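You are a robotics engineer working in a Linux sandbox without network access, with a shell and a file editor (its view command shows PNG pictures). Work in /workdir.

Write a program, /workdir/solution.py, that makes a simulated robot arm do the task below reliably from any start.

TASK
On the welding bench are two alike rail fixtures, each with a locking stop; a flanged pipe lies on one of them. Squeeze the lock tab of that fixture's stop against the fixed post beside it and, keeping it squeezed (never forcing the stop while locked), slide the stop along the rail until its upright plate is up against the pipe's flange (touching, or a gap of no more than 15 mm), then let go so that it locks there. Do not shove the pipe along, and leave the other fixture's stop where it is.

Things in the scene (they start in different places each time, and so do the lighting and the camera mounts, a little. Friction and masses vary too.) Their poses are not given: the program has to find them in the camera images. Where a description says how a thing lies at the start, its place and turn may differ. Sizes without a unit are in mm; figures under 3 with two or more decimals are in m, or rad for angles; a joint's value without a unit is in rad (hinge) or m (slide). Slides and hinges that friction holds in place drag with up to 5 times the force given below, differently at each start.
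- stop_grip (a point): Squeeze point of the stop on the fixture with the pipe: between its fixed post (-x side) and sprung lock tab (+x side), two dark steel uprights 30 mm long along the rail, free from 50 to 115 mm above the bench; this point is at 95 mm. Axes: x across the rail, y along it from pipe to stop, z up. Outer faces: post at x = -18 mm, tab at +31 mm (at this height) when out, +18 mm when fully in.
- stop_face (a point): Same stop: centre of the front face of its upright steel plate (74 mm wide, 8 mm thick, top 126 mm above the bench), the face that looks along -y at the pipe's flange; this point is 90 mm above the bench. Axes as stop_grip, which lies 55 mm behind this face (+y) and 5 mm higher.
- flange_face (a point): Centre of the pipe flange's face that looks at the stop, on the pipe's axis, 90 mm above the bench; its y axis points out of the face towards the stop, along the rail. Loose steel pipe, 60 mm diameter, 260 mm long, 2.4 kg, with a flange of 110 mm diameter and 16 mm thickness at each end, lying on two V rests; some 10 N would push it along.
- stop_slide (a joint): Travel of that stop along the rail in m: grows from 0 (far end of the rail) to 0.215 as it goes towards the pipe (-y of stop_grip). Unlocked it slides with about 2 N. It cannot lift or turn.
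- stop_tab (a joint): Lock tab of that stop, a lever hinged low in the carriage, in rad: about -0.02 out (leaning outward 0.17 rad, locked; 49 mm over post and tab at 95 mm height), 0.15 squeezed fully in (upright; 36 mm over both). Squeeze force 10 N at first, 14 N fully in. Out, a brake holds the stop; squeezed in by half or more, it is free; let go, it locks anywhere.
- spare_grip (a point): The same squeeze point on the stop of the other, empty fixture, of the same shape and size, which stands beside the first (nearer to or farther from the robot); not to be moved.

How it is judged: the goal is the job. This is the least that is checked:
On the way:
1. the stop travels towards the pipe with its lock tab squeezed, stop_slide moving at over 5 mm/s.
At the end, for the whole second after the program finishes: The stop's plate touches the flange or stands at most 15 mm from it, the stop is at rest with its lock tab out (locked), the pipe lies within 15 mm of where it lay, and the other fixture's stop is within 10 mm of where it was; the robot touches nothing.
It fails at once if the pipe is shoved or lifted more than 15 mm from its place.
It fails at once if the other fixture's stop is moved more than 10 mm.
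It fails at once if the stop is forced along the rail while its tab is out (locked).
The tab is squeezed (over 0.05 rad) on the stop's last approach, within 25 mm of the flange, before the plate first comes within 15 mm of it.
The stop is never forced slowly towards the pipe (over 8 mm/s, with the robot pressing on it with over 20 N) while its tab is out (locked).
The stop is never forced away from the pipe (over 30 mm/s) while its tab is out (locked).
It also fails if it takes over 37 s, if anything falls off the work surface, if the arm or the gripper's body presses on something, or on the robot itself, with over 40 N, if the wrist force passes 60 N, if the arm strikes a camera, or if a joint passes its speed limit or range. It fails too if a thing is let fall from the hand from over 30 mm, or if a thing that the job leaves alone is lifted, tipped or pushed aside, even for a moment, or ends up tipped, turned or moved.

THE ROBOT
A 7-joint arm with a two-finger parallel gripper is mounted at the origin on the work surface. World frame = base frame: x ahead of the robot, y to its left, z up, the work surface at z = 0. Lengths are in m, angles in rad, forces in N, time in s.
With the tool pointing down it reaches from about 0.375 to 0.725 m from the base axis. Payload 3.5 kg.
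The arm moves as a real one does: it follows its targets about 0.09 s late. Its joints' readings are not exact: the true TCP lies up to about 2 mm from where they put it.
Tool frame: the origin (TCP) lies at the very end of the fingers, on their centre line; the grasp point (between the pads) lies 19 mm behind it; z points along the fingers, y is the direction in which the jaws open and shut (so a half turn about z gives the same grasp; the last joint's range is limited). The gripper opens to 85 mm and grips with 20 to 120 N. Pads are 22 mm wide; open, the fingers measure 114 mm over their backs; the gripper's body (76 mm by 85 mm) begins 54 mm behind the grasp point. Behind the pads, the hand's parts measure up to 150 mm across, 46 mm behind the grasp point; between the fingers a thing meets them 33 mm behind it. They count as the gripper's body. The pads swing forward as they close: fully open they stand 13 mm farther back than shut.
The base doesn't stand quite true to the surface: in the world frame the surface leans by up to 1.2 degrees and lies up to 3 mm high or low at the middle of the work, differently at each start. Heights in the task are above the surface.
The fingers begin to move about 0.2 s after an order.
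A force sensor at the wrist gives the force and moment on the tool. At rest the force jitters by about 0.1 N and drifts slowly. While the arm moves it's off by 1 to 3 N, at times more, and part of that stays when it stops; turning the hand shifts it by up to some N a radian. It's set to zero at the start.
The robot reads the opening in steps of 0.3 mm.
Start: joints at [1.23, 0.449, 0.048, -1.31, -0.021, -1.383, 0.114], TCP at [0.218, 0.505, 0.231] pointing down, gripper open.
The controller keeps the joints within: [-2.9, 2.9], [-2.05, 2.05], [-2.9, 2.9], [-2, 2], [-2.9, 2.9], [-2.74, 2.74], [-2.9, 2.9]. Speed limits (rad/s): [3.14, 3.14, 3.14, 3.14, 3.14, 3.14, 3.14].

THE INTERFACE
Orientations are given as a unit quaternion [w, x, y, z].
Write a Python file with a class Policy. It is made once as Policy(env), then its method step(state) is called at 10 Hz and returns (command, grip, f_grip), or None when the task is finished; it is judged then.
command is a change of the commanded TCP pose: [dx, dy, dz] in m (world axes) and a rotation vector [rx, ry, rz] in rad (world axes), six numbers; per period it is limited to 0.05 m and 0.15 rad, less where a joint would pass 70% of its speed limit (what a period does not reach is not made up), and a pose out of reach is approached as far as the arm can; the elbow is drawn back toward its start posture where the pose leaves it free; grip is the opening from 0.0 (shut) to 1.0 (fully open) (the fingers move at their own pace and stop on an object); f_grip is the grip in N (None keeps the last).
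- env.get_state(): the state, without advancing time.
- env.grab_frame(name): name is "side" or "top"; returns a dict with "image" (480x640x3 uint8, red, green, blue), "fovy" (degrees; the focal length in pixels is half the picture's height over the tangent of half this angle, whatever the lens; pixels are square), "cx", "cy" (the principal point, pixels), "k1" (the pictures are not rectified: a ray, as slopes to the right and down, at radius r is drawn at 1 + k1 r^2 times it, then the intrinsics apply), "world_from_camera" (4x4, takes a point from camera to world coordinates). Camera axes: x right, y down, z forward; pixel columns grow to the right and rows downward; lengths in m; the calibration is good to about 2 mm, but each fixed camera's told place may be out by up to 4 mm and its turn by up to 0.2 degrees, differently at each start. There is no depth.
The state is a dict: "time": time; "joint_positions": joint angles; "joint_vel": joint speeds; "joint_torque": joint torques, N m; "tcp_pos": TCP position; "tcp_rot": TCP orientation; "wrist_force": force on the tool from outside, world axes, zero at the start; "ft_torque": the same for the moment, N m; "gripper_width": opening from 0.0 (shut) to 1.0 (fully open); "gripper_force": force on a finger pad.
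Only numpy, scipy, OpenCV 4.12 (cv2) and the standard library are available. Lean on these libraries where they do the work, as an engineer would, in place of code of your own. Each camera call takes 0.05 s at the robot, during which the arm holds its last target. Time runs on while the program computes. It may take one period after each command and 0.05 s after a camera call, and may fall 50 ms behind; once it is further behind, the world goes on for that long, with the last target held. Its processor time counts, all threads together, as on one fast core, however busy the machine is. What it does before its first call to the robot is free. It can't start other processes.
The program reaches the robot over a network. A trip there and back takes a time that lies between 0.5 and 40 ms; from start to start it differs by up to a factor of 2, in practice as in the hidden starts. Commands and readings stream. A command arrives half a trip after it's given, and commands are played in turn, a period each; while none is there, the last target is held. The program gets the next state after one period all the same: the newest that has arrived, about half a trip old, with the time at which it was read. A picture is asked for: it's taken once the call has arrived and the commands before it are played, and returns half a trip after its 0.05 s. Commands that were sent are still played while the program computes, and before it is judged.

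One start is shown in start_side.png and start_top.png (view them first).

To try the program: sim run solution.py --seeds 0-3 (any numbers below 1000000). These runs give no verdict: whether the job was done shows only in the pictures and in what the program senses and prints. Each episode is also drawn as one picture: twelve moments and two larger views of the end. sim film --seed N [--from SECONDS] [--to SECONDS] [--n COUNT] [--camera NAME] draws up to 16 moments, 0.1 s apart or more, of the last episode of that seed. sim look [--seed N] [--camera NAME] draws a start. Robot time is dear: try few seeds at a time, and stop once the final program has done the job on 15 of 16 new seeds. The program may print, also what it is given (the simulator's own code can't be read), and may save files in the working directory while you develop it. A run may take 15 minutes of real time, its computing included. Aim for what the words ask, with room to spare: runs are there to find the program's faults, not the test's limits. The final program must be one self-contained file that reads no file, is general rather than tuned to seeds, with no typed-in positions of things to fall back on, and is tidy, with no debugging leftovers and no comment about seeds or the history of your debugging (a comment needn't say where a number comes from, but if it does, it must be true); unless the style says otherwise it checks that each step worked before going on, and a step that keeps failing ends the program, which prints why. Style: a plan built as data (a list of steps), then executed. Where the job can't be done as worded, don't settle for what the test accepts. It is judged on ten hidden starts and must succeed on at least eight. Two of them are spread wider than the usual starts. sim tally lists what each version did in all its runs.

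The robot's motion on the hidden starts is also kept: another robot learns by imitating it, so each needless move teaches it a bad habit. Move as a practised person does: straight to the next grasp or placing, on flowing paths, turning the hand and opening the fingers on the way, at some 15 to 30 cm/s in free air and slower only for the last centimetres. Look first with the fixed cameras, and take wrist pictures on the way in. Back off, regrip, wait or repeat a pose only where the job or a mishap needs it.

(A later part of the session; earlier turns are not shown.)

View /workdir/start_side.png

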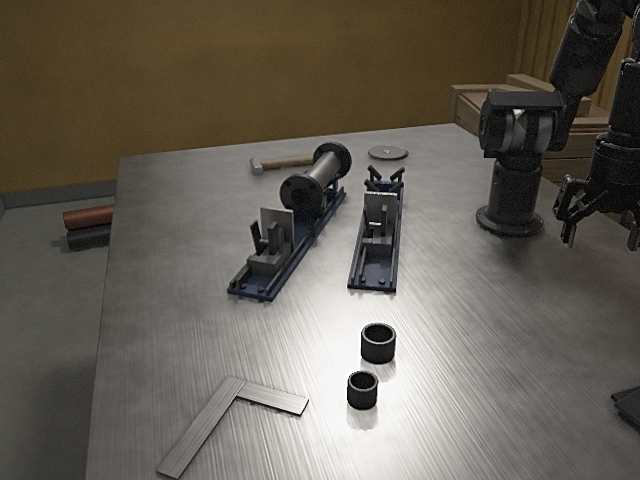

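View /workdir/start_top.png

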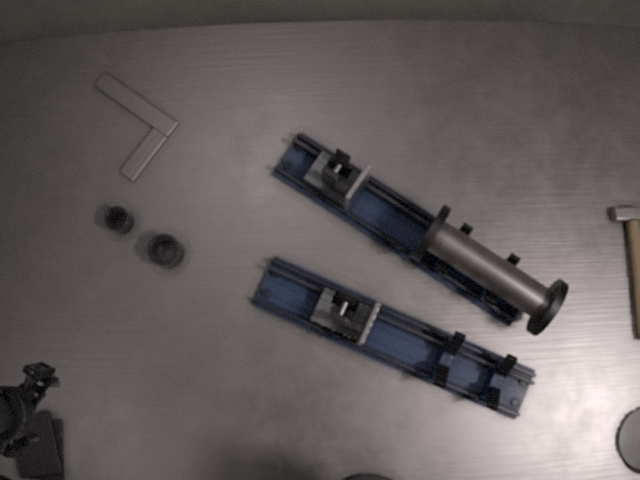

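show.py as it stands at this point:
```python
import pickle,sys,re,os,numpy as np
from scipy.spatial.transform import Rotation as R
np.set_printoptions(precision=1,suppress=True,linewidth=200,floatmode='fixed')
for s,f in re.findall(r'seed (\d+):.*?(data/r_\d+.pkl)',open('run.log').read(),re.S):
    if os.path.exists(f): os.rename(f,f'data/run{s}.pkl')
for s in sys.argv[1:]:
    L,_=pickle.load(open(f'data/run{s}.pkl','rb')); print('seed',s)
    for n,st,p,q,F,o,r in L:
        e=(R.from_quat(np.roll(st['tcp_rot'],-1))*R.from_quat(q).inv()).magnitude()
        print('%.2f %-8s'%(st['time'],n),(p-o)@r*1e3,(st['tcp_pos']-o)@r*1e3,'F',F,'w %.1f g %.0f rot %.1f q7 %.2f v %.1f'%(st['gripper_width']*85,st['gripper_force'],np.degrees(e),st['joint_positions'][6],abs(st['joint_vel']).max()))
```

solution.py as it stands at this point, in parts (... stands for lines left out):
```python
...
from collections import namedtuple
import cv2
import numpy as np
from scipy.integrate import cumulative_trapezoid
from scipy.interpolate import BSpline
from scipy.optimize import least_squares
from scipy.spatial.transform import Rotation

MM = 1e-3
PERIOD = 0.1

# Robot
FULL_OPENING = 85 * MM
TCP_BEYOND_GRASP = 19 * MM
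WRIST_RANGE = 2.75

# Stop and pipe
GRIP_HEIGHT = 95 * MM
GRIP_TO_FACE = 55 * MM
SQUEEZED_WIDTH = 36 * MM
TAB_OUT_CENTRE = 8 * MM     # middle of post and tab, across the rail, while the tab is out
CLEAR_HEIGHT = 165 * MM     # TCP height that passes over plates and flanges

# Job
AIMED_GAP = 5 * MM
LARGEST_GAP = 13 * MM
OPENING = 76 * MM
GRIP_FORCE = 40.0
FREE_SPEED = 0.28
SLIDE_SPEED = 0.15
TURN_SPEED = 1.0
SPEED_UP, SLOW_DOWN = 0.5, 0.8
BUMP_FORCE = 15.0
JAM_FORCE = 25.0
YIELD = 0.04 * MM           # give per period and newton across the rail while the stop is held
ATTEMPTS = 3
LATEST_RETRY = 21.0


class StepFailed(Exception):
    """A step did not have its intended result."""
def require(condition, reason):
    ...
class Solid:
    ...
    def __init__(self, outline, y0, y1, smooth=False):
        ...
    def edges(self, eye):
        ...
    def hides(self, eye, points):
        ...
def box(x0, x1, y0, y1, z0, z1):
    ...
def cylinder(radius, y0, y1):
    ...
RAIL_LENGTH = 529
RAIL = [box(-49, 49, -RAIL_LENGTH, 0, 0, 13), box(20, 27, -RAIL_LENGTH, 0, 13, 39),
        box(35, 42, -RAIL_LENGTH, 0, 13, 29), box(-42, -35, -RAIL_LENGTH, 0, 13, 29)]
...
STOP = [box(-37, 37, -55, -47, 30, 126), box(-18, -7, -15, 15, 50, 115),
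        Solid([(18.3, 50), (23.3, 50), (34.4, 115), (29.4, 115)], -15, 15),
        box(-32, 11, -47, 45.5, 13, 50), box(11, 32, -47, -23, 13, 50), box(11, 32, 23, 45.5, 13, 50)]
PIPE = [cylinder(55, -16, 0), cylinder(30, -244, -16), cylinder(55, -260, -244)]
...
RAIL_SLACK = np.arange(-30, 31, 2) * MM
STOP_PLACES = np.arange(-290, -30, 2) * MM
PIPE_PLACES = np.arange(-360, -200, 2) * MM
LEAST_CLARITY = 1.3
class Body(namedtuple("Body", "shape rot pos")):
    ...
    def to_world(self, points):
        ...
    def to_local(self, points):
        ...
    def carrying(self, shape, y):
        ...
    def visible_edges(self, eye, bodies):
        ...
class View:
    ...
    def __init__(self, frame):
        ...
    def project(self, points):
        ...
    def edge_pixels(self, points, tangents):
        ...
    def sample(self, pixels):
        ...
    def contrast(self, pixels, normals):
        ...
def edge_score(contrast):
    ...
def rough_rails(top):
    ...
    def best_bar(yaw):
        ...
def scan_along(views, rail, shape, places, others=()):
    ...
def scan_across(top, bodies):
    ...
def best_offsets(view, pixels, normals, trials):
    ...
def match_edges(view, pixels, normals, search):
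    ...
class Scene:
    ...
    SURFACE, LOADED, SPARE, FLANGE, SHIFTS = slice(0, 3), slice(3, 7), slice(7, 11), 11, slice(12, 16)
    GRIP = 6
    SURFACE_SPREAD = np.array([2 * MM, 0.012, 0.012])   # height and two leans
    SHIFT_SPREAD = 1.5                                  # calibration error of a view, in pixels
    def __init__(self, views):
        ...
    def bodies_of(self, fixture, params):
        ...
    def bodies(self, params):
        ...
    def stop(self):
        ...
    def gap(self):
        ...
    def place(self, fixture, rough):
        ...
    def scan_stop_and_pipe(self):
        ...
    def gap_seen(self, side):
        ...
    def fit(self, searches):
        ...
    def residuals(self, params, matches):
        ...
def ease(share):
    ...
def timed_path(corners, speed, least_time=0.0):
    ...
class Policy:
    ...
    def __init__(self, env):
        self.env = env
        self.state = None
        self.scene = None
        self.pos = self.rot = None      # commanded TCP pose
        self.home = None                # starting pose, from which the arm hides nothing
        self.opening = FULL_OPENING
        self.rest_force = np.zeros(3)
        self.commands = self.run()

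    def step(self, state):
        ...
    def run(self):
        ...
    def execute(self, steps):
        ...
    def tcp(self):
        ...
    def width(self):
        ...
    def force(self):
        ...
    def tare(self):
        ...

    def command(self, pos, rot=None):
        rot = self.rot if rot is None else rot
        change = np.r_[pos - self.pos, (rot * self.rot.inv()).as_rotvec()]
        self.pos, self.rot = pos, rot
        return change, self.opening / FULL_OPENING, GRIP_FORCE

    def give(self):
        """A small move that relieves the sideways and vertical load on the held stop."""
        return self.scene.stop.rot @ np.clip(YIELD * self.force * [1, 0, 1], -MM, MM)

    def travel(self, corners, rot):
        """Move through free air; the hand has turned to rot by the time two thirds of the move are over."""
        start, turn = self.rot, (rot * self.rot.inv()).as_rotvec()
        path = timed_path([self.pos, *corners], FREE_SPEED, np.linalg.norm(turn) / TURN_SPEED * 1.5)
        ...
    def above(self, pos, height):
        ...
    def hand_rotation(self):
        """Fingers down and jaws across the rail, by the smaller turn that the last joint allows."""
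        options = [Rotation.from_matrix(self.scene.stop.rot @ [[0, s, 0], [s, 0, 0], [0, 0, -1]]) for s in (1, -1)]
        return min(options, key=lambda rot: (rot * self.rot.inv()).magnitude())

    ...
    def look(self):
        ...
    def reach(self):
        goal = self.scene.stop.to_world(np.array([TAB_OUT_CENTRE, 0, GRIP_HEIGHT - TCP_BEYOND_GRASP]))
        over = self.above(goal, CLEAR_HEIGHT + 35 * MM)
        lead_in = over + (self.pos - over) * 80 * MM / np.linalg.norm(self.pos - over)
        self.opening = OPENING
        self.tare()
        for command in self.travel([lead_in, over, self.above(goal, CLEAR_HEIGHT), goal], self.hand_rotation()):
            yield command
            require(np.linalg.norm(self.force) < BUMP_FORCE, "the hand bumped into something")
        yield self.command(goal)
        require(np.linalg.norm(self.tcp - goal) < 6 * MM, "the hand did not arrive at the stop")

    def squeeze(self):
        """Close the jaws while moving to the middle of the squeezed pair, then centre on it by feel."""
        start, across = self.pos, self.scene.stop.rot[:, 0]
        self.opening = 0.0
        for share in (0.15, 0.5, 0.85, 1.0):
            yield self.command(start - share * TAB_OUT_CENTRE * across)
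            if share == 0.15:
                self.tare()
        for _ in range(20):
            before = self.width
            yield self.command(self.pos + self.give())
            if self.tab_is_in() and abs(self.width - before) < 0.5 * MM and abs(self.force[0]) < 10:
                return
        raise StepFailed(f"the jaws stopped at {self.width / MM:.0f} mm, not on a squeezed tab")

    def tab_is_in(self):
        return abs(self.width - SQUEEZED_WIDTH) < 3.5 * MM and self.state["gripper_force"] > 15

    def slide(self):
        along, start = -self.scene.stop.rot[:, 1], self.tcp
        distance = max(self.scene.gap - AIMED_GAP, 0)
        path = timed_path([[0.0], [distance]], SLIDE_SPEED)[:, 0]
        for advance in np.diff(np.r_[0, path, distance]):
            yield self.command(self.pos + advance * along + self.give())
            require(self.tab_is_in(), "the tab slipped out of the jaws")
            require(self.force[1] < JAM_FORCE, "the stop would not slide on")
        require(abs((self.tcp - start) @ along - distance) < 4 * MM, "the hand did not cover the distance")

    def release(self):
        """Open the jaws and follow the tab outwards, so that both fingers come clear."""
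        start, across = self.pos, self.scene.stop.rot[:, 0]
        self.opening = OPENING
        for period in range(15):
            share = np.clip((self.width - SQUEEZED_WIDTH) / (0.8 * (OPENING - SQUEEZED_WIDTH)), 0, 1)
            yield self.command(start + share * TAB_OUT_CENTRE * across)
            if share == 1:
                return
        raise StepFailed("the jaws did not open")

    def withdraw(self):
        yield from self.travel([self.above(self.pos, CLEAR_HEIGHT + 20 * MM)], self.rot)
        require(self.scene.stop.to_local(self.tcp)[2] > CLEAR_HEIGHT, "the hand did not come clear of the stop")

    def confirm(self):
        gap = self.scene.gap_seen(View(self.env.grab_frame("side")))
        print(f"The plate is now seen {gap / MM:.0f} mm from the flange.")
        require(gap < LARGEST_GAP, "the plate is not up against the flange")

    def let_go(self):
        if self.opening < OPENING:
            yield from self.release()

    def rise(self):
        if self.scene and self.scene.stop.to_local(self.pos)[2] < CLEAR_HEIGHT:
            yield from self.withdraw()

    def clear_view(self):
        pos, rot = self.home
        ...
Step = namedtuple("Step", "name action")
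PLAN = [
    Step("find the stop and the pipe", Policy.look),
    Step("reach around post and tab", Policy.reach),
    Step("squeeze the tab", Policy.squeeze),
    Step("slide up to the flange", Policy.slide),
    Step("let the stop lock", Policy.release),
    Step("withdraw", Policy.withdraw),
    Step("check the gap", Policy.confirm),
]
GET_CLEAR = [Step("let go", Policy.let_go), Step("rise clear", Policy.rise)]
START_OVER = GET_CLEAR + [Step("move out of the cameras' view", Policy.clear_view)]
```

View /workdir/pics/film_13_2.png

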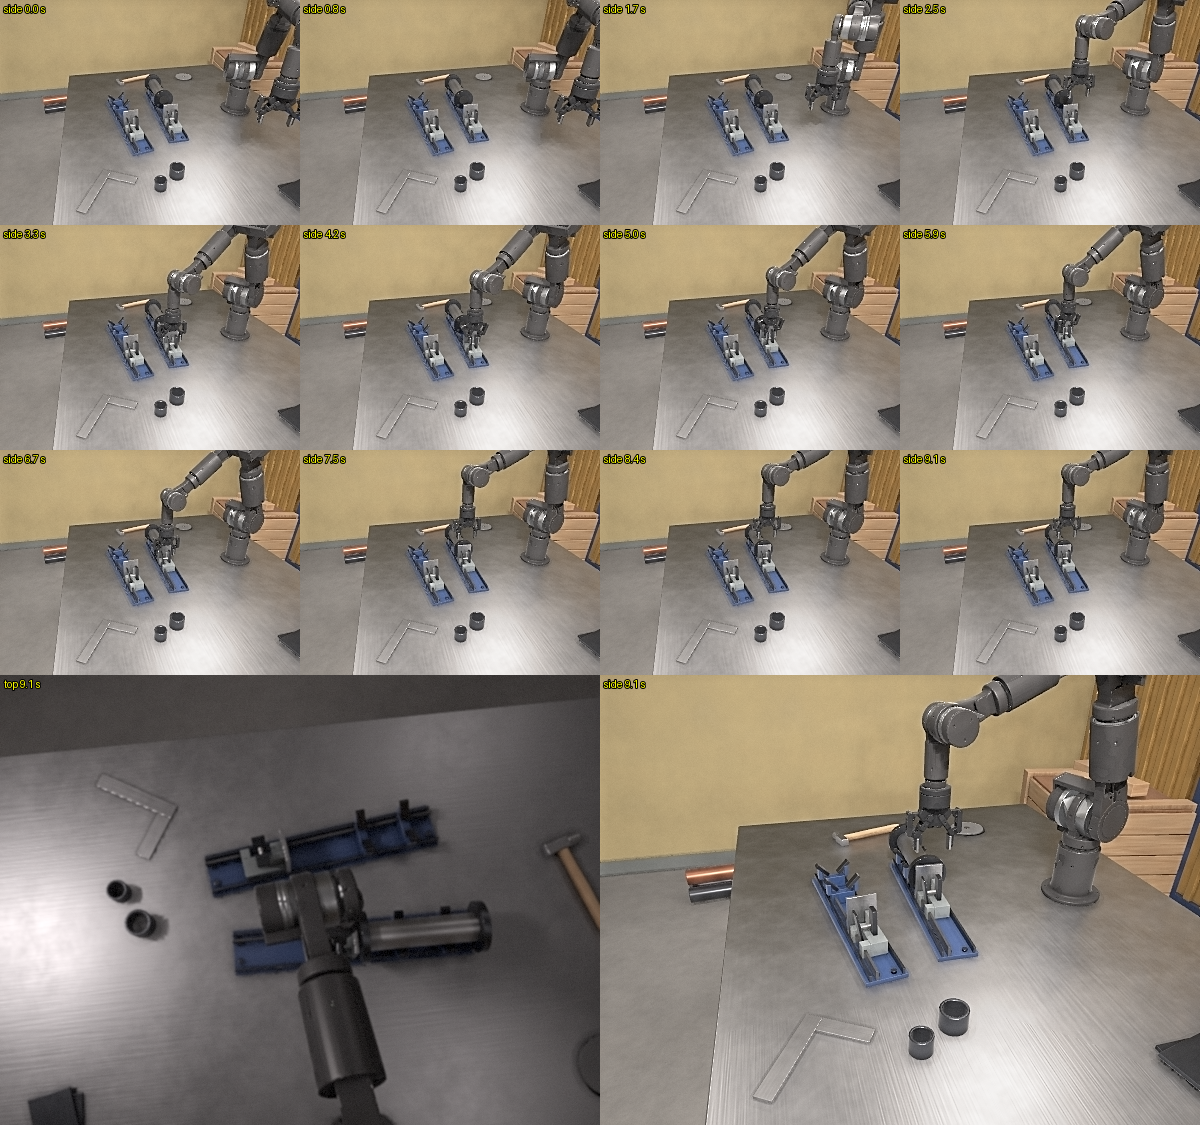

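```bash
cd /workdir; python3 - <<'E'
s=open('solution.py').read()
def rep(a,b):
    global s
    assert s.count(a)==1,a
    s=s.replace(a,b)
a=s.index('    def squeeze(');b=s.index('    def withdraw(')
s=s[:a]+'''    def squeeze(self):
        """Close quickly onto the tab, then gently, letting the hand centre itself on the post by feel."""
        start, axes = self.pos, self.scene.stop.rot
        self.grip_force = CLOSING_FORCE
        for share in (0.4, 0.8, 1.0):
            self.opening = OPENING + share * (GENTLE_WIDTH - OPENING)
            yield self.command(start - share * TAB_OUT_CENTRE * axes[:, 0])
            if share < 0.5:
                self.tare()
        for _ in range(40):
            if self.opening > SQUEEZED_WIDTH:
                # The tab's spring is no sign of being off centre, so there is no giving way to it.
                load = self.force - [np.clip(self.force[0], 0, TAB_FORCE), 0, 0]
                closing = CLOSING_SPEED * PERIOD * np.clip(1.3 - abs(load[0]) / 12, 0, 1)
                self.opening -= closing
                yield self.command(self.pos + self.give(load) + PAD_SWING * closing * axes[:, 2])
            else:
                self.opening, self.grip_force = 0.0, GRIP_FORCE
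                yield self.command(self.pos + self.give(self.force))
                if self.tab_is_in() and abs(self.force[0]) < 12:
                    return
        raise StepFailed(f"the jaws stopped at {self.width / MM:.0f} mm, not on a squeezed tab")

    def tab_is_in(self):
        return abs(self.width - SQUEEZED_WIDTH) < 3.5 * MM and self.state["gripper_force"] > TAB_FORCE

    def slide(self):
        """Carry the stop along the rail; while slowing down, make up what the arm yields to the drag."""
        along, start = -self.scene.stop.rot[:, 1], self.tcp
        distance = max(self.scene.gap - AIMED_GAP, 0)
        path = np.r_[np.zeros(LAG), timed_path([[0.0], [distance]], SLIDE_SPEED)[:, 0], distance]
        for i in range(LAG, len(path)):
            advance = path[i] - path[i - 1]
            if distance - path[i] < 8 * MM:
                behind = path[i - LAG] - (self.tcp - start) @ along
                advance += np.clip(0.25 * behind, 0, 1.2 * MM)
            yield self.command(self.pos + advance * along + self.give(self.force))
            require(self.tab_is_in(), "the tab slipped out of the jaws")
            require(self.force[1] < JAM_FORCE, "the stop would not slide on")
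        require(abs((self.tcp - start) @ along - distance) < 7 * MM, "the hand did not cover the distance")

    def release(self):
        """Open the jaws, take the push off the stop and move over so that both fingers clear post and tab."""
        start, axes = self.pos, self.scene.stop.rot
        aside = axes @ [TAB_OUT_CENTRE, (self.tcp - start) @ axes[:, 1], 0]
        self.opening = OPENING
        for period in range(15):
            yield self.command(start + min(period / 3, 1) * aside)
            if period >= 3 and self.width > OPENING - 15 * MM:
                return
        raise StepFailed("the jaws did not open")

'''+s[b:]
rep('''    def give(self):
        """A small move that relieves the sideways and vertical load on the held stop."""
        return self.scene.stop.rot @ np.clip(YIELD * self.force * [1, 0, 1], -MM, MM)''','''    def give(self, load):
        """A small move that relieves a sideways and vertical load on the hand."""
        return self.scene.stop.rot @ np.clip(YIELD * load, -1.5 * MM, 1.5 * MM)''')
rep('''YIELD = 0.04 * MM           # give per period and newton across the rail while the stop is held''','''YIELD = np.array([0.05, 0, 0.025]) * MM    # give per period and newton, in the stop's axes''')
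rep("OPENING = 76 * MM\nGRIP_FORCE = 40.0\n","OPENING = 80 * MM\nGENTLE_WIDTH = 52 * MM      # below this the jaws close slowly\nCLOSING_SPEED = 25 * MM\nCLOSING_FORCE, GRIP_FORCE = 20.0, 35.0\n")
rep("WRIST_RANGE = 2.75\n","PAD_SWING = 0.15            # forward travel of the pads per unit of closing, near the squeezed width\nWRIST_RANGE = 2.75\nLAG = 2                     # periods from a command to its showing in the state\n")
rep("TAB_OUT_CENTRE = 8","TAB_FORCE = 14.0\nTAB_OUT_CENTRE = 8")
rep("FULL_OPENING, GRIP_FORCE","FULL_OPENING, self.grip_force")
rep("        self.opening = FULL_OPENING\n","        self.opening, self.grip_force = FULL_OPENING, GRIP_FORCE\n")
rep('''        return min(options, key=lambda rot: (rot * self.rot.inv()).magnitude())
''','''        end = self.scene.stop.to_world(np.array([0, -self.scene.gap, 0]))
        swing = np.arctan2(end[1], end[0]) - np.arctan2(self.pos[1], self.pos[0])

        def cost(rot):
            turn = (rot * self.rot.inv()).as_rotvec()[2]
            return abs(self.state["joint_positions"][6] + swing - turn) > WRIST_RANGE, abs(turn)

        return min(options, key=cost)
''')
rep('''        yield self.command(goal)
        require(np.linalg.norm(self.tcp - goal) < 6 * MM''','''        require(np.linalg.norm(self.tcp - goal) < 8 * MM''')
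open('solution.py','w').write(s)
E
cat solution.py tail.py > dev.py; sim run dev.py --seeds 2,8,9 | tee run.log; python3 show.py 2 8 9 | awk '/seed/||/squeeze|slide|release/||(/reach/&&NR%3==0)'
```

```text
seed 2: ran (9.4 s, 0.44 s of it while the program computed)
  peaks (forces smoothed over 0.04 s; joint_speed as a share of its limit): {'wrist_N': 22.34, 'joint_speed': 0.3}
  printed:
    The plate stands 118 mm from the flange.
    The plate is now seen 2 mm from the flange.
    Done: the stop is locked at the flange.
    data/r_1799226091288580063.pkl
seed 8: ran (8.99 s, 0.46 s of it while the program computed)
  peaks (forces smoothed over 0.04 s; joint_speed as a share of its limit): {'wrist_N': 14.48, 'joint_speed': 0.49}
  printed:
    The plate stands 163 mm from the flange.
    The plate is now seen 6 mm from the flange.
    Done: the stop is locked at the flange.
    data/r_1799226091787667540.pkl
seed 9: ran (10.11 s, 0.46 s of it while the program computed)
  peaks (forces smoothed over 0.04 s; joint_speed as a share of its limit): {'wrist_N': 12.68, 'joint_speed': 0.33}
  printed:
    The plate stands 97 mm from the flange.
    The plate is now seen 1 mm from the flange.
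    Done: the stop is locked at the flange.
    data/r_1799226093027755347.pkl
seed 2 drawn, picture: /workdir/pics/film_16_2.png
seed 8 drawn, picture: /workdir/pics/film_16_8.png
seed 9 drawn, picture: /workdir/pics/film_16_9.png
3 run
seed 2
0.69 reach    [-228.4  366.3  229.2] [-231.2  370.8  229.6] F [ 0.1  0.1 -0.3] w 85.1 g 0 rot 0.7 q7 0.11 v 0.0
0.99 reach    [-196.1  316.3  225.2] [-223.2  357.2  229.1] F [-0.3  1.2  0.3] w 80.1 g 0 rot 2.2 q7 0.06 v 0.4
1.29 reach    [-152.3  248.5  219.8] [-183.4  297.3  224.8] F [ 0.4 -1.0  0.2] w 80.1 g 0 rot 3.4 q7 -0.13 v 0.8
1.59 reach    [-108.5  180.6  214.2] [-139.3  229.4  219.4] F [0.1 1.1 0.0] w 80.1 g 0 rot 3.7 q7 -0.39 v 0.9
1.89 reach    [-64.7 112.7 208.3] [-95.3 161.6 213.8] F [-0.3 -0.1  0.8] w 80.1 g 0 rot 2.9 q7 -0.66 v 0.9
2.19 reach    [-21.0  45.0 200.7] [-51.3  93.9 209.1] F [0.2 1.0 0.4] w 80.1 g 0 rot 1.2 q7 -0.93 v 0.8
2.49 reach    [  7.3   1.1 153.3] [ -9.6  25.8 196.8] F [-0.1 -0.1  1.4] w 80.1 g 0 rot 0.2 q7 -1.14 v 0.6
2.79 reach    [ 8.0  0.0 92.1] [  9.3  -0.3 135.1] F [ 0.1  0.0 -1.7] w 80.1 g 0 rot 0.4 q7 -1.23 v 0.6
3.09 reach    [ 8.0  0.0 76.2] [ 8.9 -0.3 86.7] F [ 0.3  0.4 -0.6] w 80.1 g 0 rot 0.3 q7 -1.24 v 0.2
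3.29 squeeze  [ 4.8  0.0 76.0] [ 8.7 -0.2 77.8] F [ 0.2 -0.0 -0.2] w 80.1 g 0 rot 0.2 q7 -1.24 v 0.0
3.39 squeeze  [ 1.6  0.0 76.0] [ 8.5 -0.1 76.8] F [0.0 0.0 0.0] w 80.1 g 0 rot 0.2 q7 -1.24 v 0.1
3.49 squeeze  [ 0.0 -0.0 76.0] [ 5.4 -1.1 75.1] F [-0.5 -0.1 -0.9] w 80.1 g 0 rot 0.1 q7 -1.23 v 0.1
3.59 squeeze  [-0.0 -0.0 76.4] [ 2.2 -1.0 75.1] F [-0.2 -0.2 -0.6] w 72.0 g 0 rot 0.1 q7 -1.23 v 0.1
3.69 squeeze  [-0.0 -0.0 76.7] [ 0.4 -0.7 75.5] F [-0.4  0.3 -0.6] w 60.7 g 0 rot 0.1 q7 -1.23 v 0.0
3.79 squeeze  [-0.0 -0.0 77.2] [ 1.5 -0.8 76.6] F [3.3 0.7 2.9] w 52.4 g 2 rot 0.2 q7 -1.23 v 0.0
3.89 squeeze  [-0.0 -0.0 77.6] [ 1.8 -0.7 77.2] F [4.9 0.6 1.9] w 49.7 g 3 rot 0.3 q7 -1.23 v 0.0
3.99 squeeze  [-0.0 -0.0 78.0] [ 1.0 -0.7 77.5] F [ 0.8 -2.1  2.8] w 47.3 g 9 rot 0.2 q7 -1.23 v 0.0
4.09 squeeze  [-0.0 -0.0 78.5] [-0.3 -0.8 77.9] F [ 0.0 -2.8  2.2] w 44.6 g 10 rot 0.1 q7 -1.23 v 0.0
4.19 squeeze  [-0.2 -0.0 78.9] [-1.6 -0.8 78.2] F [-3.6 -3.8  3.9] w 42.3 g 12 rot 0.3 q7 -1.22 v 0.0
4.29 squeeze  [-0.7 -0.0 79.1] [-2.9 -0.6 78.4] F [-9.1 -2.9  7.3] w 39.9 g 16 rot 0.4 q7 -1.22 v 0.0
4.39 squeeze  [-1.3 -0.0 79.4] [-4.1 -0.6 78.7] F [-13.6  -1.9   9.8] w 37.5 g 18 rot 0.6 q7 -1.22 v 0.0
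4.49 squeeze  [-2.0  0.0 79.6] [-5.1 -0.6 78.9] F [-13.9  -1.1   8.5] w 35.4 g 34 rot 0.6 q7 -1.22 v 0.0
4.59 slide    [-2.5 -0.3 79.7] [-5.1 -0.7 79.0] F [-9.8 -1.9  3.3] w 35.4 g 35 rot 0.6 q7 -1.22 v 0.0
4.69 slide    [-2.8 -2.6 79.7] [-5.1 -0.6 79.0] F [-6.1 -1.4 -0.2] w 35.1 g 35 rot 0.5 q7 -1.22 v 0.0
4.79 slide    [-3.0 -8.9 79.6] [-5.1 -0.6 79.1] F [-3.9 -0.2 -2.3] w 35.1 g 35 rot 0.4 q7 -1.22 v 0.0
4.89 slide    [ -3.3 -19.5  79.5] [-5.1 -0.9 79.1] F [-5.1  6.7 -2.8] w 35.1 g 35 rot 0.3 q7 -1.22 v 0.1
4.99 slide    [ -3.5 -32.8  79.5] [-5.1 -5.6 79.1] F [-4.1  6.7 -2.3] w 35.1 g 35 rot 0.3 q7 -1.23 v 0.1
5.09 slide    [ -3.6 -46.9  79.4] [ -5.1 -14.5  79.1] F [-2.9  6.6 -1.8] w 35.1 g 35 rot 0.3 q7 -1.26 v 0.2
5.19 slide    [ -3.8 -60.9  79.4] [ -5.1 -27.4  79.1] F [-2.5  6.1 -1.8] w 35.1 g 35 rot 0.3 q7 -1.28 v 0.3
5.29 slide    [ -3.9 -74.6  79.4] [ -5.1 -41.5  79.1] F [-2.8  6.5 -1.2] w 35.1 g 35 rot 0.3 q7 -1.32 v 0.3
5.39 slide    [ -4.0 -87.3  79.3] [ -5.1 -55.6  79.1] F [-2.7  6.6 -1.0] w 35.1 g 35 rot 0.3 q7 -1.35 v 0.3
5.49 slide    [ -4.2 -97.8  79.3] [ -5.0 -69.3  79.1] F [-2.4  6.1 -0.6] w 35.1 g 35 rot 0.3 q7 -1.38 v 0.3
5.59 slide    [  -4.3 -106.7   79.3] [ -5.0 -82.1  79.1] F [-2.3  6.1 -0.4] w 35.1 g 35 rot 0.3 q7 -1.41 v 0.2
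5.69 slide    [  -4.3 -112.7   79.3] [ -5.0 -93.0  79.1] F [-1.2  5.8 -0.5] w 35.1 g 35 rot 0.3 q7 -1.44 v 0.2
5.79 slide    [  -4.4 -116.0   79.3] [  -5.0 -102.1   79.1] F [-1.1  5.4 -0.7] w 35.1 g 35 rot 0.2 q7 -1.46 v 0.2
5.89 slide    [  -4.4 -117.3   79.3] [  -5.0 -108.5   79.1] F [-0.9  4.7  0.1] w 35.1 g 35 rot 0.2 q7 -1.48 v 0.1
5.99 slide    [  -4.5 -117.7   79.3] [  -5.0 -112.3   79.1] F [-1.0  5.1 -0.0] w 35.1 g 35 rot 0.2 q7 -1.48 v 0.1
6.09 slide    [  -4.5 -117.7   79.3] [  -5.0 -114.1   79.2] F [-1.0  5.4 -0.2] w 35.1 g 35 rot 0.2 q7 -1.49 v 0.0
6.19 release  [  -4.5 -117.7   79.3] [  -5.0 -114.7   79.1] F [-0.8  5.6  0.0] w 35.1 g 35 rot 0.2 q7 -1.49 v 0.0
6.29 release  [  -1.9 -116.7   79.3] [  -5.0 -114.7   79.1] F [-0.8  5.6  0.1] w 35.1 g 35 rot 0.2 q7 -1.49 v 0.0
6.39 release  [   0.8 -115.7   79.3] [  -5.0 -114.7   79.1] F [-0.5  5.6 -0.1] w 35.1 g 35 rot 0.2 q7 -1.49 v 0.0
6.49 release  [   3.5 -114.7   79.3] [  -1.5 -114.8   79.3] F [ 8.2  0.5 -9.1] w 43.4 g 4 rot 0.4 q7 -1.49 v 0.1
6.59 release  [   3.5 -114.7   79.3] [   0.7 -115.0   80.0] F [-0.5  0.2 -0.6] w 58.0 g 0 rot 0.3 q7 -1.49 v 0.1
seed 8
0.00 reach    [-16.2 282.9 228.2] [-16.3 283.6 228.2] F [0.0 0.0 0.0] w 85.1 g 0 rot 0.6 q7 0.11 v 0.0
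0.90 reach    [-12.9 243.7 224.3] [-14.1 276.4 228.7] F [ 0.6  1.1 -0.3] w 80.1 g 0 rot 6.9 q7 0.06 v 0.5
1.20 reach    [ -6.0 163.6 216.2] [ -8.6 218.4 223.2] F [ 1.2 -0.2 -0.1] w 80.1 g 0 rot 10.9 q7 -0.24 v 1.3
1.50 reach    [  0.9  82.5 207.1] [ -1.2 137.1 215.0] F [-0.0 -1.0  0.0] w 80.1 g 0 rot 10.3 q7 -0.67 v 1.5
1.80 reach    [  7.4   7.6 181.5] [  6.1  56.2 204.8] F [ 1.4 -0.2  0.9] w 80.1 g 0 rot 5.2 q7 -1.09 v 1.3
2.10 reach    [  8.0   0.1 108.7] [ 10.3  -1.7 160.0] F [ 1.3 -0.9 -1.0] w 80.1 g 0 rot 0.7 q7 -1.31 v 0.7
2.40 reach    [ 8.0  0.0 77.7] [10.2 -1.2 97.3] F [ 1.5 -0.5 -0.9] w 80.1 g 0 rot 0.3 q7 -1.33 v 0.3
2.70 squeeze  [ 4.8  0.0 76.0] [10.7 -2.2 78.6] F [ 1.1 -0.8 -0.1] w 80.1 g 0 rot 0.3 q7 -1.33 v 0.0
2.80 squeeze  [ 1.6 -0.0 76.0] [10.7 -2.3 77.8] F [0.0 0.0 0.0] w 80.1 g 0 rot 0.4 q7 -1.33 v 0.1
2.90 squeeze  [ 0.0 -0.0 76.0] [ 7.9 -2.3 76.2] F [-1.0  0.6 -1.1] w 80.1 g 0 rot 0.3 q7 -1.33 v 0.1
3.00 squeeze  [-0.1 -0.0 76.4] [ 4.6 -2.2 76.3] F [-1.1  0.2 -0.7] w 71.1 g 0 rot 0.2 q7 -1.33 v 0.1
3.10 squeeze  [-0.1  0.0 76.9] [ 4.5 -2.2 77.2] F [5.9 0.7 5.0] w 59.5 g 3 rot 0.5 q7 -1.33 v 0.0
3.20 squeeze  [-0.1  0.0 77.4] [ 5.7 -2.6 78.5] F [9.0 2.8 5.7] w 52.1 g 5 rot 0.8 q7 -1.33 v 0.0
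3.30 squeeze  [-0.1  0.0 77.9] [ 6.1 -2.7 79.1] F [9.4 2.7 4.7] w 49.7 g 5 rot 0.8 q7 -1.33 v 0.0
3.40 squeeze  [-0.1  0.0 78.4] [ 6.4 -2.7 79.6] F [9.2 2.3 4.5] w 47.0 g 5 rot 0.9 q7 -1.33 v 0.0
3.50 squeeze  [-0.1  0.0 78.8] [ 6.6 -2.7 80.0] F [9.2 2.3 4.6] w 44.6 g 5 rot 0.9 q7 -1.33 v 0.0
3.60 squeeze  [-0.1  0.0 79.4] [ 5.6 -2.7 80.4] F [6.4 1.9 6.1] w 42.3 g 8 rot 0.8 q7 -1.33 v 0.0
3.70 squeeze  [ 0.1  0.0 79.6] [ 4.5 -2.7 80.6] F [2.9 0.7 8.2] w 39.9 g 9 rot 0.6 q7 -1.33 v 0.0
3.80 squeeze  [ 0.1  0.0 79.8] [ 3.2 -2.7 80.9] F [-0.1  0.4 10.8] w 37.2 g 11 rot 0.4 q7 -1.33 v 0.0
3.90 slide    [ 0.0 -0.4 80.1] [ 2.2 -2.7 81.0] F [-1.7  0.4 11.5] w 35.1 g 31 rot 0.2 q7 -1.33 v 0.0
4.00 slide    [-0.1 -2.7 80.4] [ 2.2 -2.7 81.1] F [-1.7  0.6  9.5] w 35.1 g 34 rot 0.3 q7 -1.34 v 0.0
4.10 slide    [-0.2 -9.2 80.5] [ 2.2 -2.7 81.1] F [-1.8  1.7  6.4] w 35.1 g 34 rot 0.3 q7 -1.34 v 0.0
4.20 slide    [ -0.3 -20.0  80.6] [ 2.2 -2.9 81.1] F [-3.3  7.8  3.5] w 35.1 g 34 rot 0.4 q7 -1.34 v 0.1
4.30 slide    [ -0.5 -33.5  80.6] [ 2.2 -7.8 81.2] F [-3.6  7.9 -0.5] w 35.1 g 35 rot 0.4 q7 -1.36 v 0.2
4.40 slide    [ -0.7 -47.7  80.6] [  2.3 -18.2  81.2] F [-2.7  7.8 -0.8] w 35.1 g 35 rot 0.4 q7 -1.38 v 0.3
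4.50 slide    [ -0.7 -61.9  80.5] [  2.3 -31.4  81.2] F [-1.2  6.8 -2.1] w 35.1 g 35 rot 0.4 q7 -1.41 v 0.3
4.60 slide    [ -0.8 -76.1  80.5] [  2.3 -45.6  81.3] F [-1.0  7.2 -1.1] w 35.1 g 35 rot 0.4 q7 -1.45 v 0.3
4.70 slide    [ -0.7 -90.3  80.3] [  2.4 -59.7  81.4] F [ 0.8  7.5 -8.2] w 34.8 g 36 rot 0.4 q7 -1.48 v 0.3
4.80 slide    [  -0.5 -104.5   80.0] [  2.4 -73.7  81.4] F [  4.8   7.3 -12.9] w 34.8 g 36 rot 0.5 q7 -1.51 v 0.3
4.90 slide    [  -0.3 -118.5   79.8] [  2.4 -88.0  81.4] F [ 4.6  7.4 -5.2] w 34.8 g 37 rot 0.5 q7 -1.55 v 0.3
5.00 slide    [  -0.2 -131.3   79.8] [   2.5 -102.4   81.4] F [ 0.7  6.9 -0.2] w 34.8 g 38 rot 0.5 q7 -1.58 v 0.3
5.10 slide    [  -0.2 -142.1   79.9] [   2.5 -116.5   81.4] F [-0.3  7.1  1.6] w 34.8 g 38 rot 0.5 q7 -1.62 v 0.3
5.20 slide    [  -0.2 -150.1   79.9] [   2.6 -129.4   81.5] F [-0.0  6.5  1.9] w 34.8 g 38 rot 0.5 q7 -1.65 v 0.3
5.30 slide    [  -0.2 -156.1   80.0] [   2.6 -140.2   81.5] F [0.2 6.2 1.3] w 34.8 g 38 rot 0.5 q7 -1.67 v 0.2
5.40 slide    [  -0.2 -159.6   80.0] [   2.6 -148.4   81.5] F [0.0 6.1 1.0] w 34.8 g 38 rot 0.5 q7 -1.69 v 0.2
5.50 slide    [  -0.2 -161.1   80.0] [   2.6 -154.5   81.5] F [0.6 5.9 0.7] w 34.8 g 38 rot 0.5 q7 -1.71 v 0.1
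5.60 slide    [  -0.2 -161.7   80.0] [   2.6 -158.2   81.5] F [0.5 6.1 0.9] w 34.8 g 38 rot 0.5 q7 -1.72 v 0.1
5.70 slide    [  -0.2 -161.9   80.0] [   2.6 -159.9   81.5] F [0.3 6.3 0.5] w 34.8 g 38 rot 0.5 q7 -1.72 v 0.0
5.80 release  [  -0.2 -161.9   80.0] [   2.6 -160.6   81.5] F [0.8 6.7 0.2] w 34.8 g 38 rot 0.5 q7 -1.72 v 0.0
5.90 release  [   2.5 -161.5   80.0] [   2.6 -160.9   81.5] F [0.9 6.7 0.4] w 34.8 g 38 rot 0.5 q7 -1.72 v 0.0
6.00 release  [   5.2 -161.0   80.0] [   2.6 -161.1   81.5] F [-0.5  6.4 -0.3] w 34.8 g 39 rot 0.4 q7 -1.72 v 0.0
6.10 release  [   7.8 -160.6   80.0] [   5.8 -161.6   81.6] F [ 8.0  1.9 -7.8] w 44.3 g 4 rot 0.6 q7 -1.72 v 0.1
6.20 release  [   7.8 -160.6   80.0] [   7.1 -162.3   81.6] F [-0.4  0.4 -0.4] w 58.9 g 0 rot 0.4 q7 -1.72 v 0.1
seed 9
0.00 reach    [-697.4  190.0  230.1] [-698.1  190.2  230.1] F [0.0 0.0 0.0] w 85.1 g 0 rot 0.0 q7 0.11 v 0.0
0.91 reach    [-658.6  179.6  228.4] [-692.5  191.0  231.1] F [-1.4  3.7 -0.2] w 80.1 g 0 rot 0.7 q7 0.10 v 0.1
1.21 reach    [-579.9  158.4  225.1] [-633.8  175.2  228.4] F [-0.5  0.3  0.2] w 80.1 g 0 rot 0.9 q7 0.00 v 0.5
1.51 reach    [-500.3  136.9  221.7] [-553.9  153.6  225.1] F [ 0.6  0.7 -0.4] w 80.1 g 0 rot 1.1 q7 -0.14 v 0.5
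1.81 reach    [-420.7  115.5  218.2] [-474.3  131.9  223.1] F [ 0.6 -1.1  1.2] w 80.1 g 0 rot 1.2 q7 -0.29 v 0.5
2.11 reach    [-341.1   94.0  214.8] [-395.3  108.6  218.9] F [-0.1  1.0 -0.4] w 80.1 g 0 rot 1.1 q7 -0.43 v 0.5
2.41 reach    [-261.5   72.6  211.2] [-315.8   87.2  215.5] F [0.3 1.1 0.5] w 80.1 g 0 rot 0.9 q7 -0.56 v 0.5
2.71 reach    [-181.9   51.1  207.5] [-236.0   65.2  212.1] F [0.3 0.2 0.4] w 80.1 g 0 rot 0.4 q7 -0.68 v 0.5
3.01 reach    [-102.3   29.7  203.3] [-156.5   43.9  208.5] F [-0.0 -0.3 -0.5] w 80.1 g 0 rot 0.2 q7 -0.79 v 0.6
3.31 reach    [-23.0   8.3 195.9] [-77.0  22.8 204.3] F [0.3 0.0 0.3] w 80.1 g 0 rot 0.2 q7 -0.87 v 0.9
3.61 reach    [  7.7   0.1 131.3] [  0.9  -0.1 185.6] F [ 1.8 -2.4  1.6] w 80.1 g 0 rot 0.7 q7 -0.94 v 0.4
3.91 reach    [ 8.0  0.0 82.8] [ 13.1  -1.7 116.3] F [-0.1 -1.2 -0.4] w 80.1 g 0 rot 0.5 q7 -0.95 v 0.4
4.21 reach    [ 8.0 -0.0 76.0] [12.2 -1.5 81.0] F [-0.1 -0.1 -0.5] w 80.1 g 0 rot 0.4 q7 -0.95 v 0.1
4.31 squeeze  [ 4.8 -0.0 76.0] [11.6 -0.7 78.1] F [0.1 0.0 0.1] w 80.1 g 0 rot 0.4 q7 -0.94 v 0.0
4.41 squeeze  [ 1.6 -0.0 76.0] [10.9 -0.2 76.6] F [0.0 0.0 0.0] w 80.1 g 0 rot 0.3 q7 -0.94 v 0.1
4.51 squeeze  [-0.0 -0.0 76.0] [ 7.6 -1.1 73.5] F [-0.2 -0.2 -1.6] w 80.1 g 0 rot 0.3 q7 -0.94 v 0.2
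4.61 squeeze  [-0.0 -0.0 76.4] [ 4.9 -1.0 74.2] F [-0.2 -0.3 -0.9] w 72.0 g 0 rot 0.3 q7 -0.94 v 0.1
4.71 squeeze  [-0.0 -0.0 76.7] [ 3.1 -0.2 75.2] F [ 2.0 -0.2  0.8] w 60.7 g 2 rot 0.3 q7 -0.93 v 0.1
4.81 squeeze  [-0.0 -0.0 77.1] [ 4.8 -0.4 77.2] F [ 6.1  0.7 -1.4] w 52.4 g 3 rot 0.5 q7 -0.93 v 0.0
4.91 squeeze  [-0.0 -0.0 77.4] [ 5.3 -0.5 77.8] F [ 7.7  0.5 -0.7] w 49.7 g 4 rot 0.6 q7 -0.93 v 0.0
5.01 squeeze  [-0.0 -0.0 77.8] [ 5.7 -0.6 78.4] F [ 8.9  0.3 -0.5] w 47.0 g 4 rot 0.6 q7 -0.93 v 0.0
5.11 squeeze  [-0.0 -0.0 78.2] [ 5.2 -0.5 78.7] F [ 3.8 -1.7  2.2] w 44.6 g 8 rot 0.6 q7 -0.93 v 0.0
5.21 squeeze  [-0.0 -0.0 78.7] [ 3.9 -0.4 79.0] F [ 1.4 -3.4  3.7] w 42.3 g 10 rot 0.4 q7 -0.93 v 0.0
5.31 squeeze  [ 0.0 -0.0 78.8] [ 2.6 -0.2 79.3] F [ 0.3 -2.1  3.2] w 39.9 g 11 rot 0.2 q7 -0.93 v 0.0
5.41 squeeze  [-0.0 -0.0 78.9] [ 1.2  0.3 79.5] F [-0.3 -2.3  4.7] w 37.2 g 12 rot 0.2 q7 -0.93 v 0.0
5.51 slide    [-0.2 -0.4 79.0] [ 0.3  1.0 79.7] F [-4.3 -2.5  4.3] w 35.4 g 34 rot 0.2 q7 -0.93 v 0.1
5.61 slide    [-0.4 -3.1 79.1] [ 0.3  1.1 79.7] F [-2.9 -2.3  4.3] w 35.1 g 34 rot 0.2 q7 -0.93 v 0.0
5.71 slide    [ -0.5 -10.2  79.2] [ 0.3  1.2 79.8] F [-2.5 -1.7  5.0] w 35.1 g 34 rot 0.1 q7 -0.92 v 0.1
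5.81 slide    [ -0.4 -21.7  79.3] [ 0.3  1.1 79.8] F [2.6 2.5 2.6] w 35.1 g 34 rot 0.3 q7 -0.92 v 0.1
5.91 slide    [ -0.2 -35.5  79.4] [ 0.3 -4.2 79.8] F [3.5 2.9 3.1] w 35.1 g 36 rot 0.2 q7 -0.93 v 0.3
6.01 slide    [ -0.0 -49.6  79.5] [  0.3 -14.8  79.9] F [3.4 3.7 2.6] w 35.1 g 36 rot 0.2 q7 -0.94 v 0.3
6.11 slide    [  0.1 -63.0  79.5] [  0.3 -27.8  79.9] F [1.8 2.8 2.5] w 35.1 g 37 rot 0.3 q7 -0.96 v 0.3
6.21 slide    [  0.1 -74.5  79.6] [  0.2 -41.6  79.9] F [-0.2  2.9  2.3] w 35.1 g 38 rot 0.3 q7 -0.98 v 0.3
6.31 slide    [ -0.0 -83.2  79.7] [  0.2 -55.0  80.0] F [-1.9  3.1  3.7] w 35.1 g 39 rot 0.3 q7 -1.00 v 0.3
6.41 slide    [ -0.3 -89.9  79.8] [  0.2 -67.9  80.0] F [-5.4  2.1  4.0] w 35.1 g 41 rot 0.2 q7 -1.02 v 0.2
6.51 slide    [ -0.5 -93.8  79.9] [  0.2 -77.4  80.0] F [-4.7  3.0  4.3] w 35.1 g 41 rot 0.2 q7 -1.03 v 0.2
6.61 slide    [ -0.8 -95.4  80.0] [  0.2 -84.5  80.0] F [-4.1  2.2  3.2] w 35.1 g 41 rot 0.2 q7 -1.04 v 0.1
6.71 slide    [ -1.0 -95.8  80.0] [  0.2 -89.5  80.0] F [-5.0  2.1  3.6] w 35.1 g 41 rot 0.2 q7 -1.04 v 0.1
6.81 slide    [ -1.2 -95.8  80.1] [  0.2 -92.0  80.0] F [-4.4  1.8  3.4] w 35.1 g 41 rot 0.2 q7 -1.05 v 0.0
6.91 release  [ -1.2 -95.8  80.1] [  0.2 -93.0  80.0] F [-4.1  2.2  2.7] w 35.1 g 41 rot 0.2 q7 -1.05 v 0.0
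7.01 release  [  1.4 -94.9  80.1] [  0.2 -94.0  80.1] F [-5.5  2.1  2.8] w 35.1 g 41 rot 0.2 q7 -1.05 v 0.0
7.11 release  [  4.1 -94.0  80.1] [  0.2 -94.6  80.1] F [-5.4  2.1  2.7] w 35.1 g 42 rot 0.2 q7 -1.05 v 0.0
7.21 release  [  6.8 -93.0  80.1] [  3.5 -95.1  79.9] F [  9.3   2.3 -11.0] w 43.4 g 5 rot 0.2 q7 -1.05 v 0.1
7.31 release  [  6.8 -93.0  80.1] [  6.4 -98.1  80.9] F [ 0.3 -1.8 -0.8] w 58.0 g 0 rot 0.4 q7 -1.05 v 0.2
```

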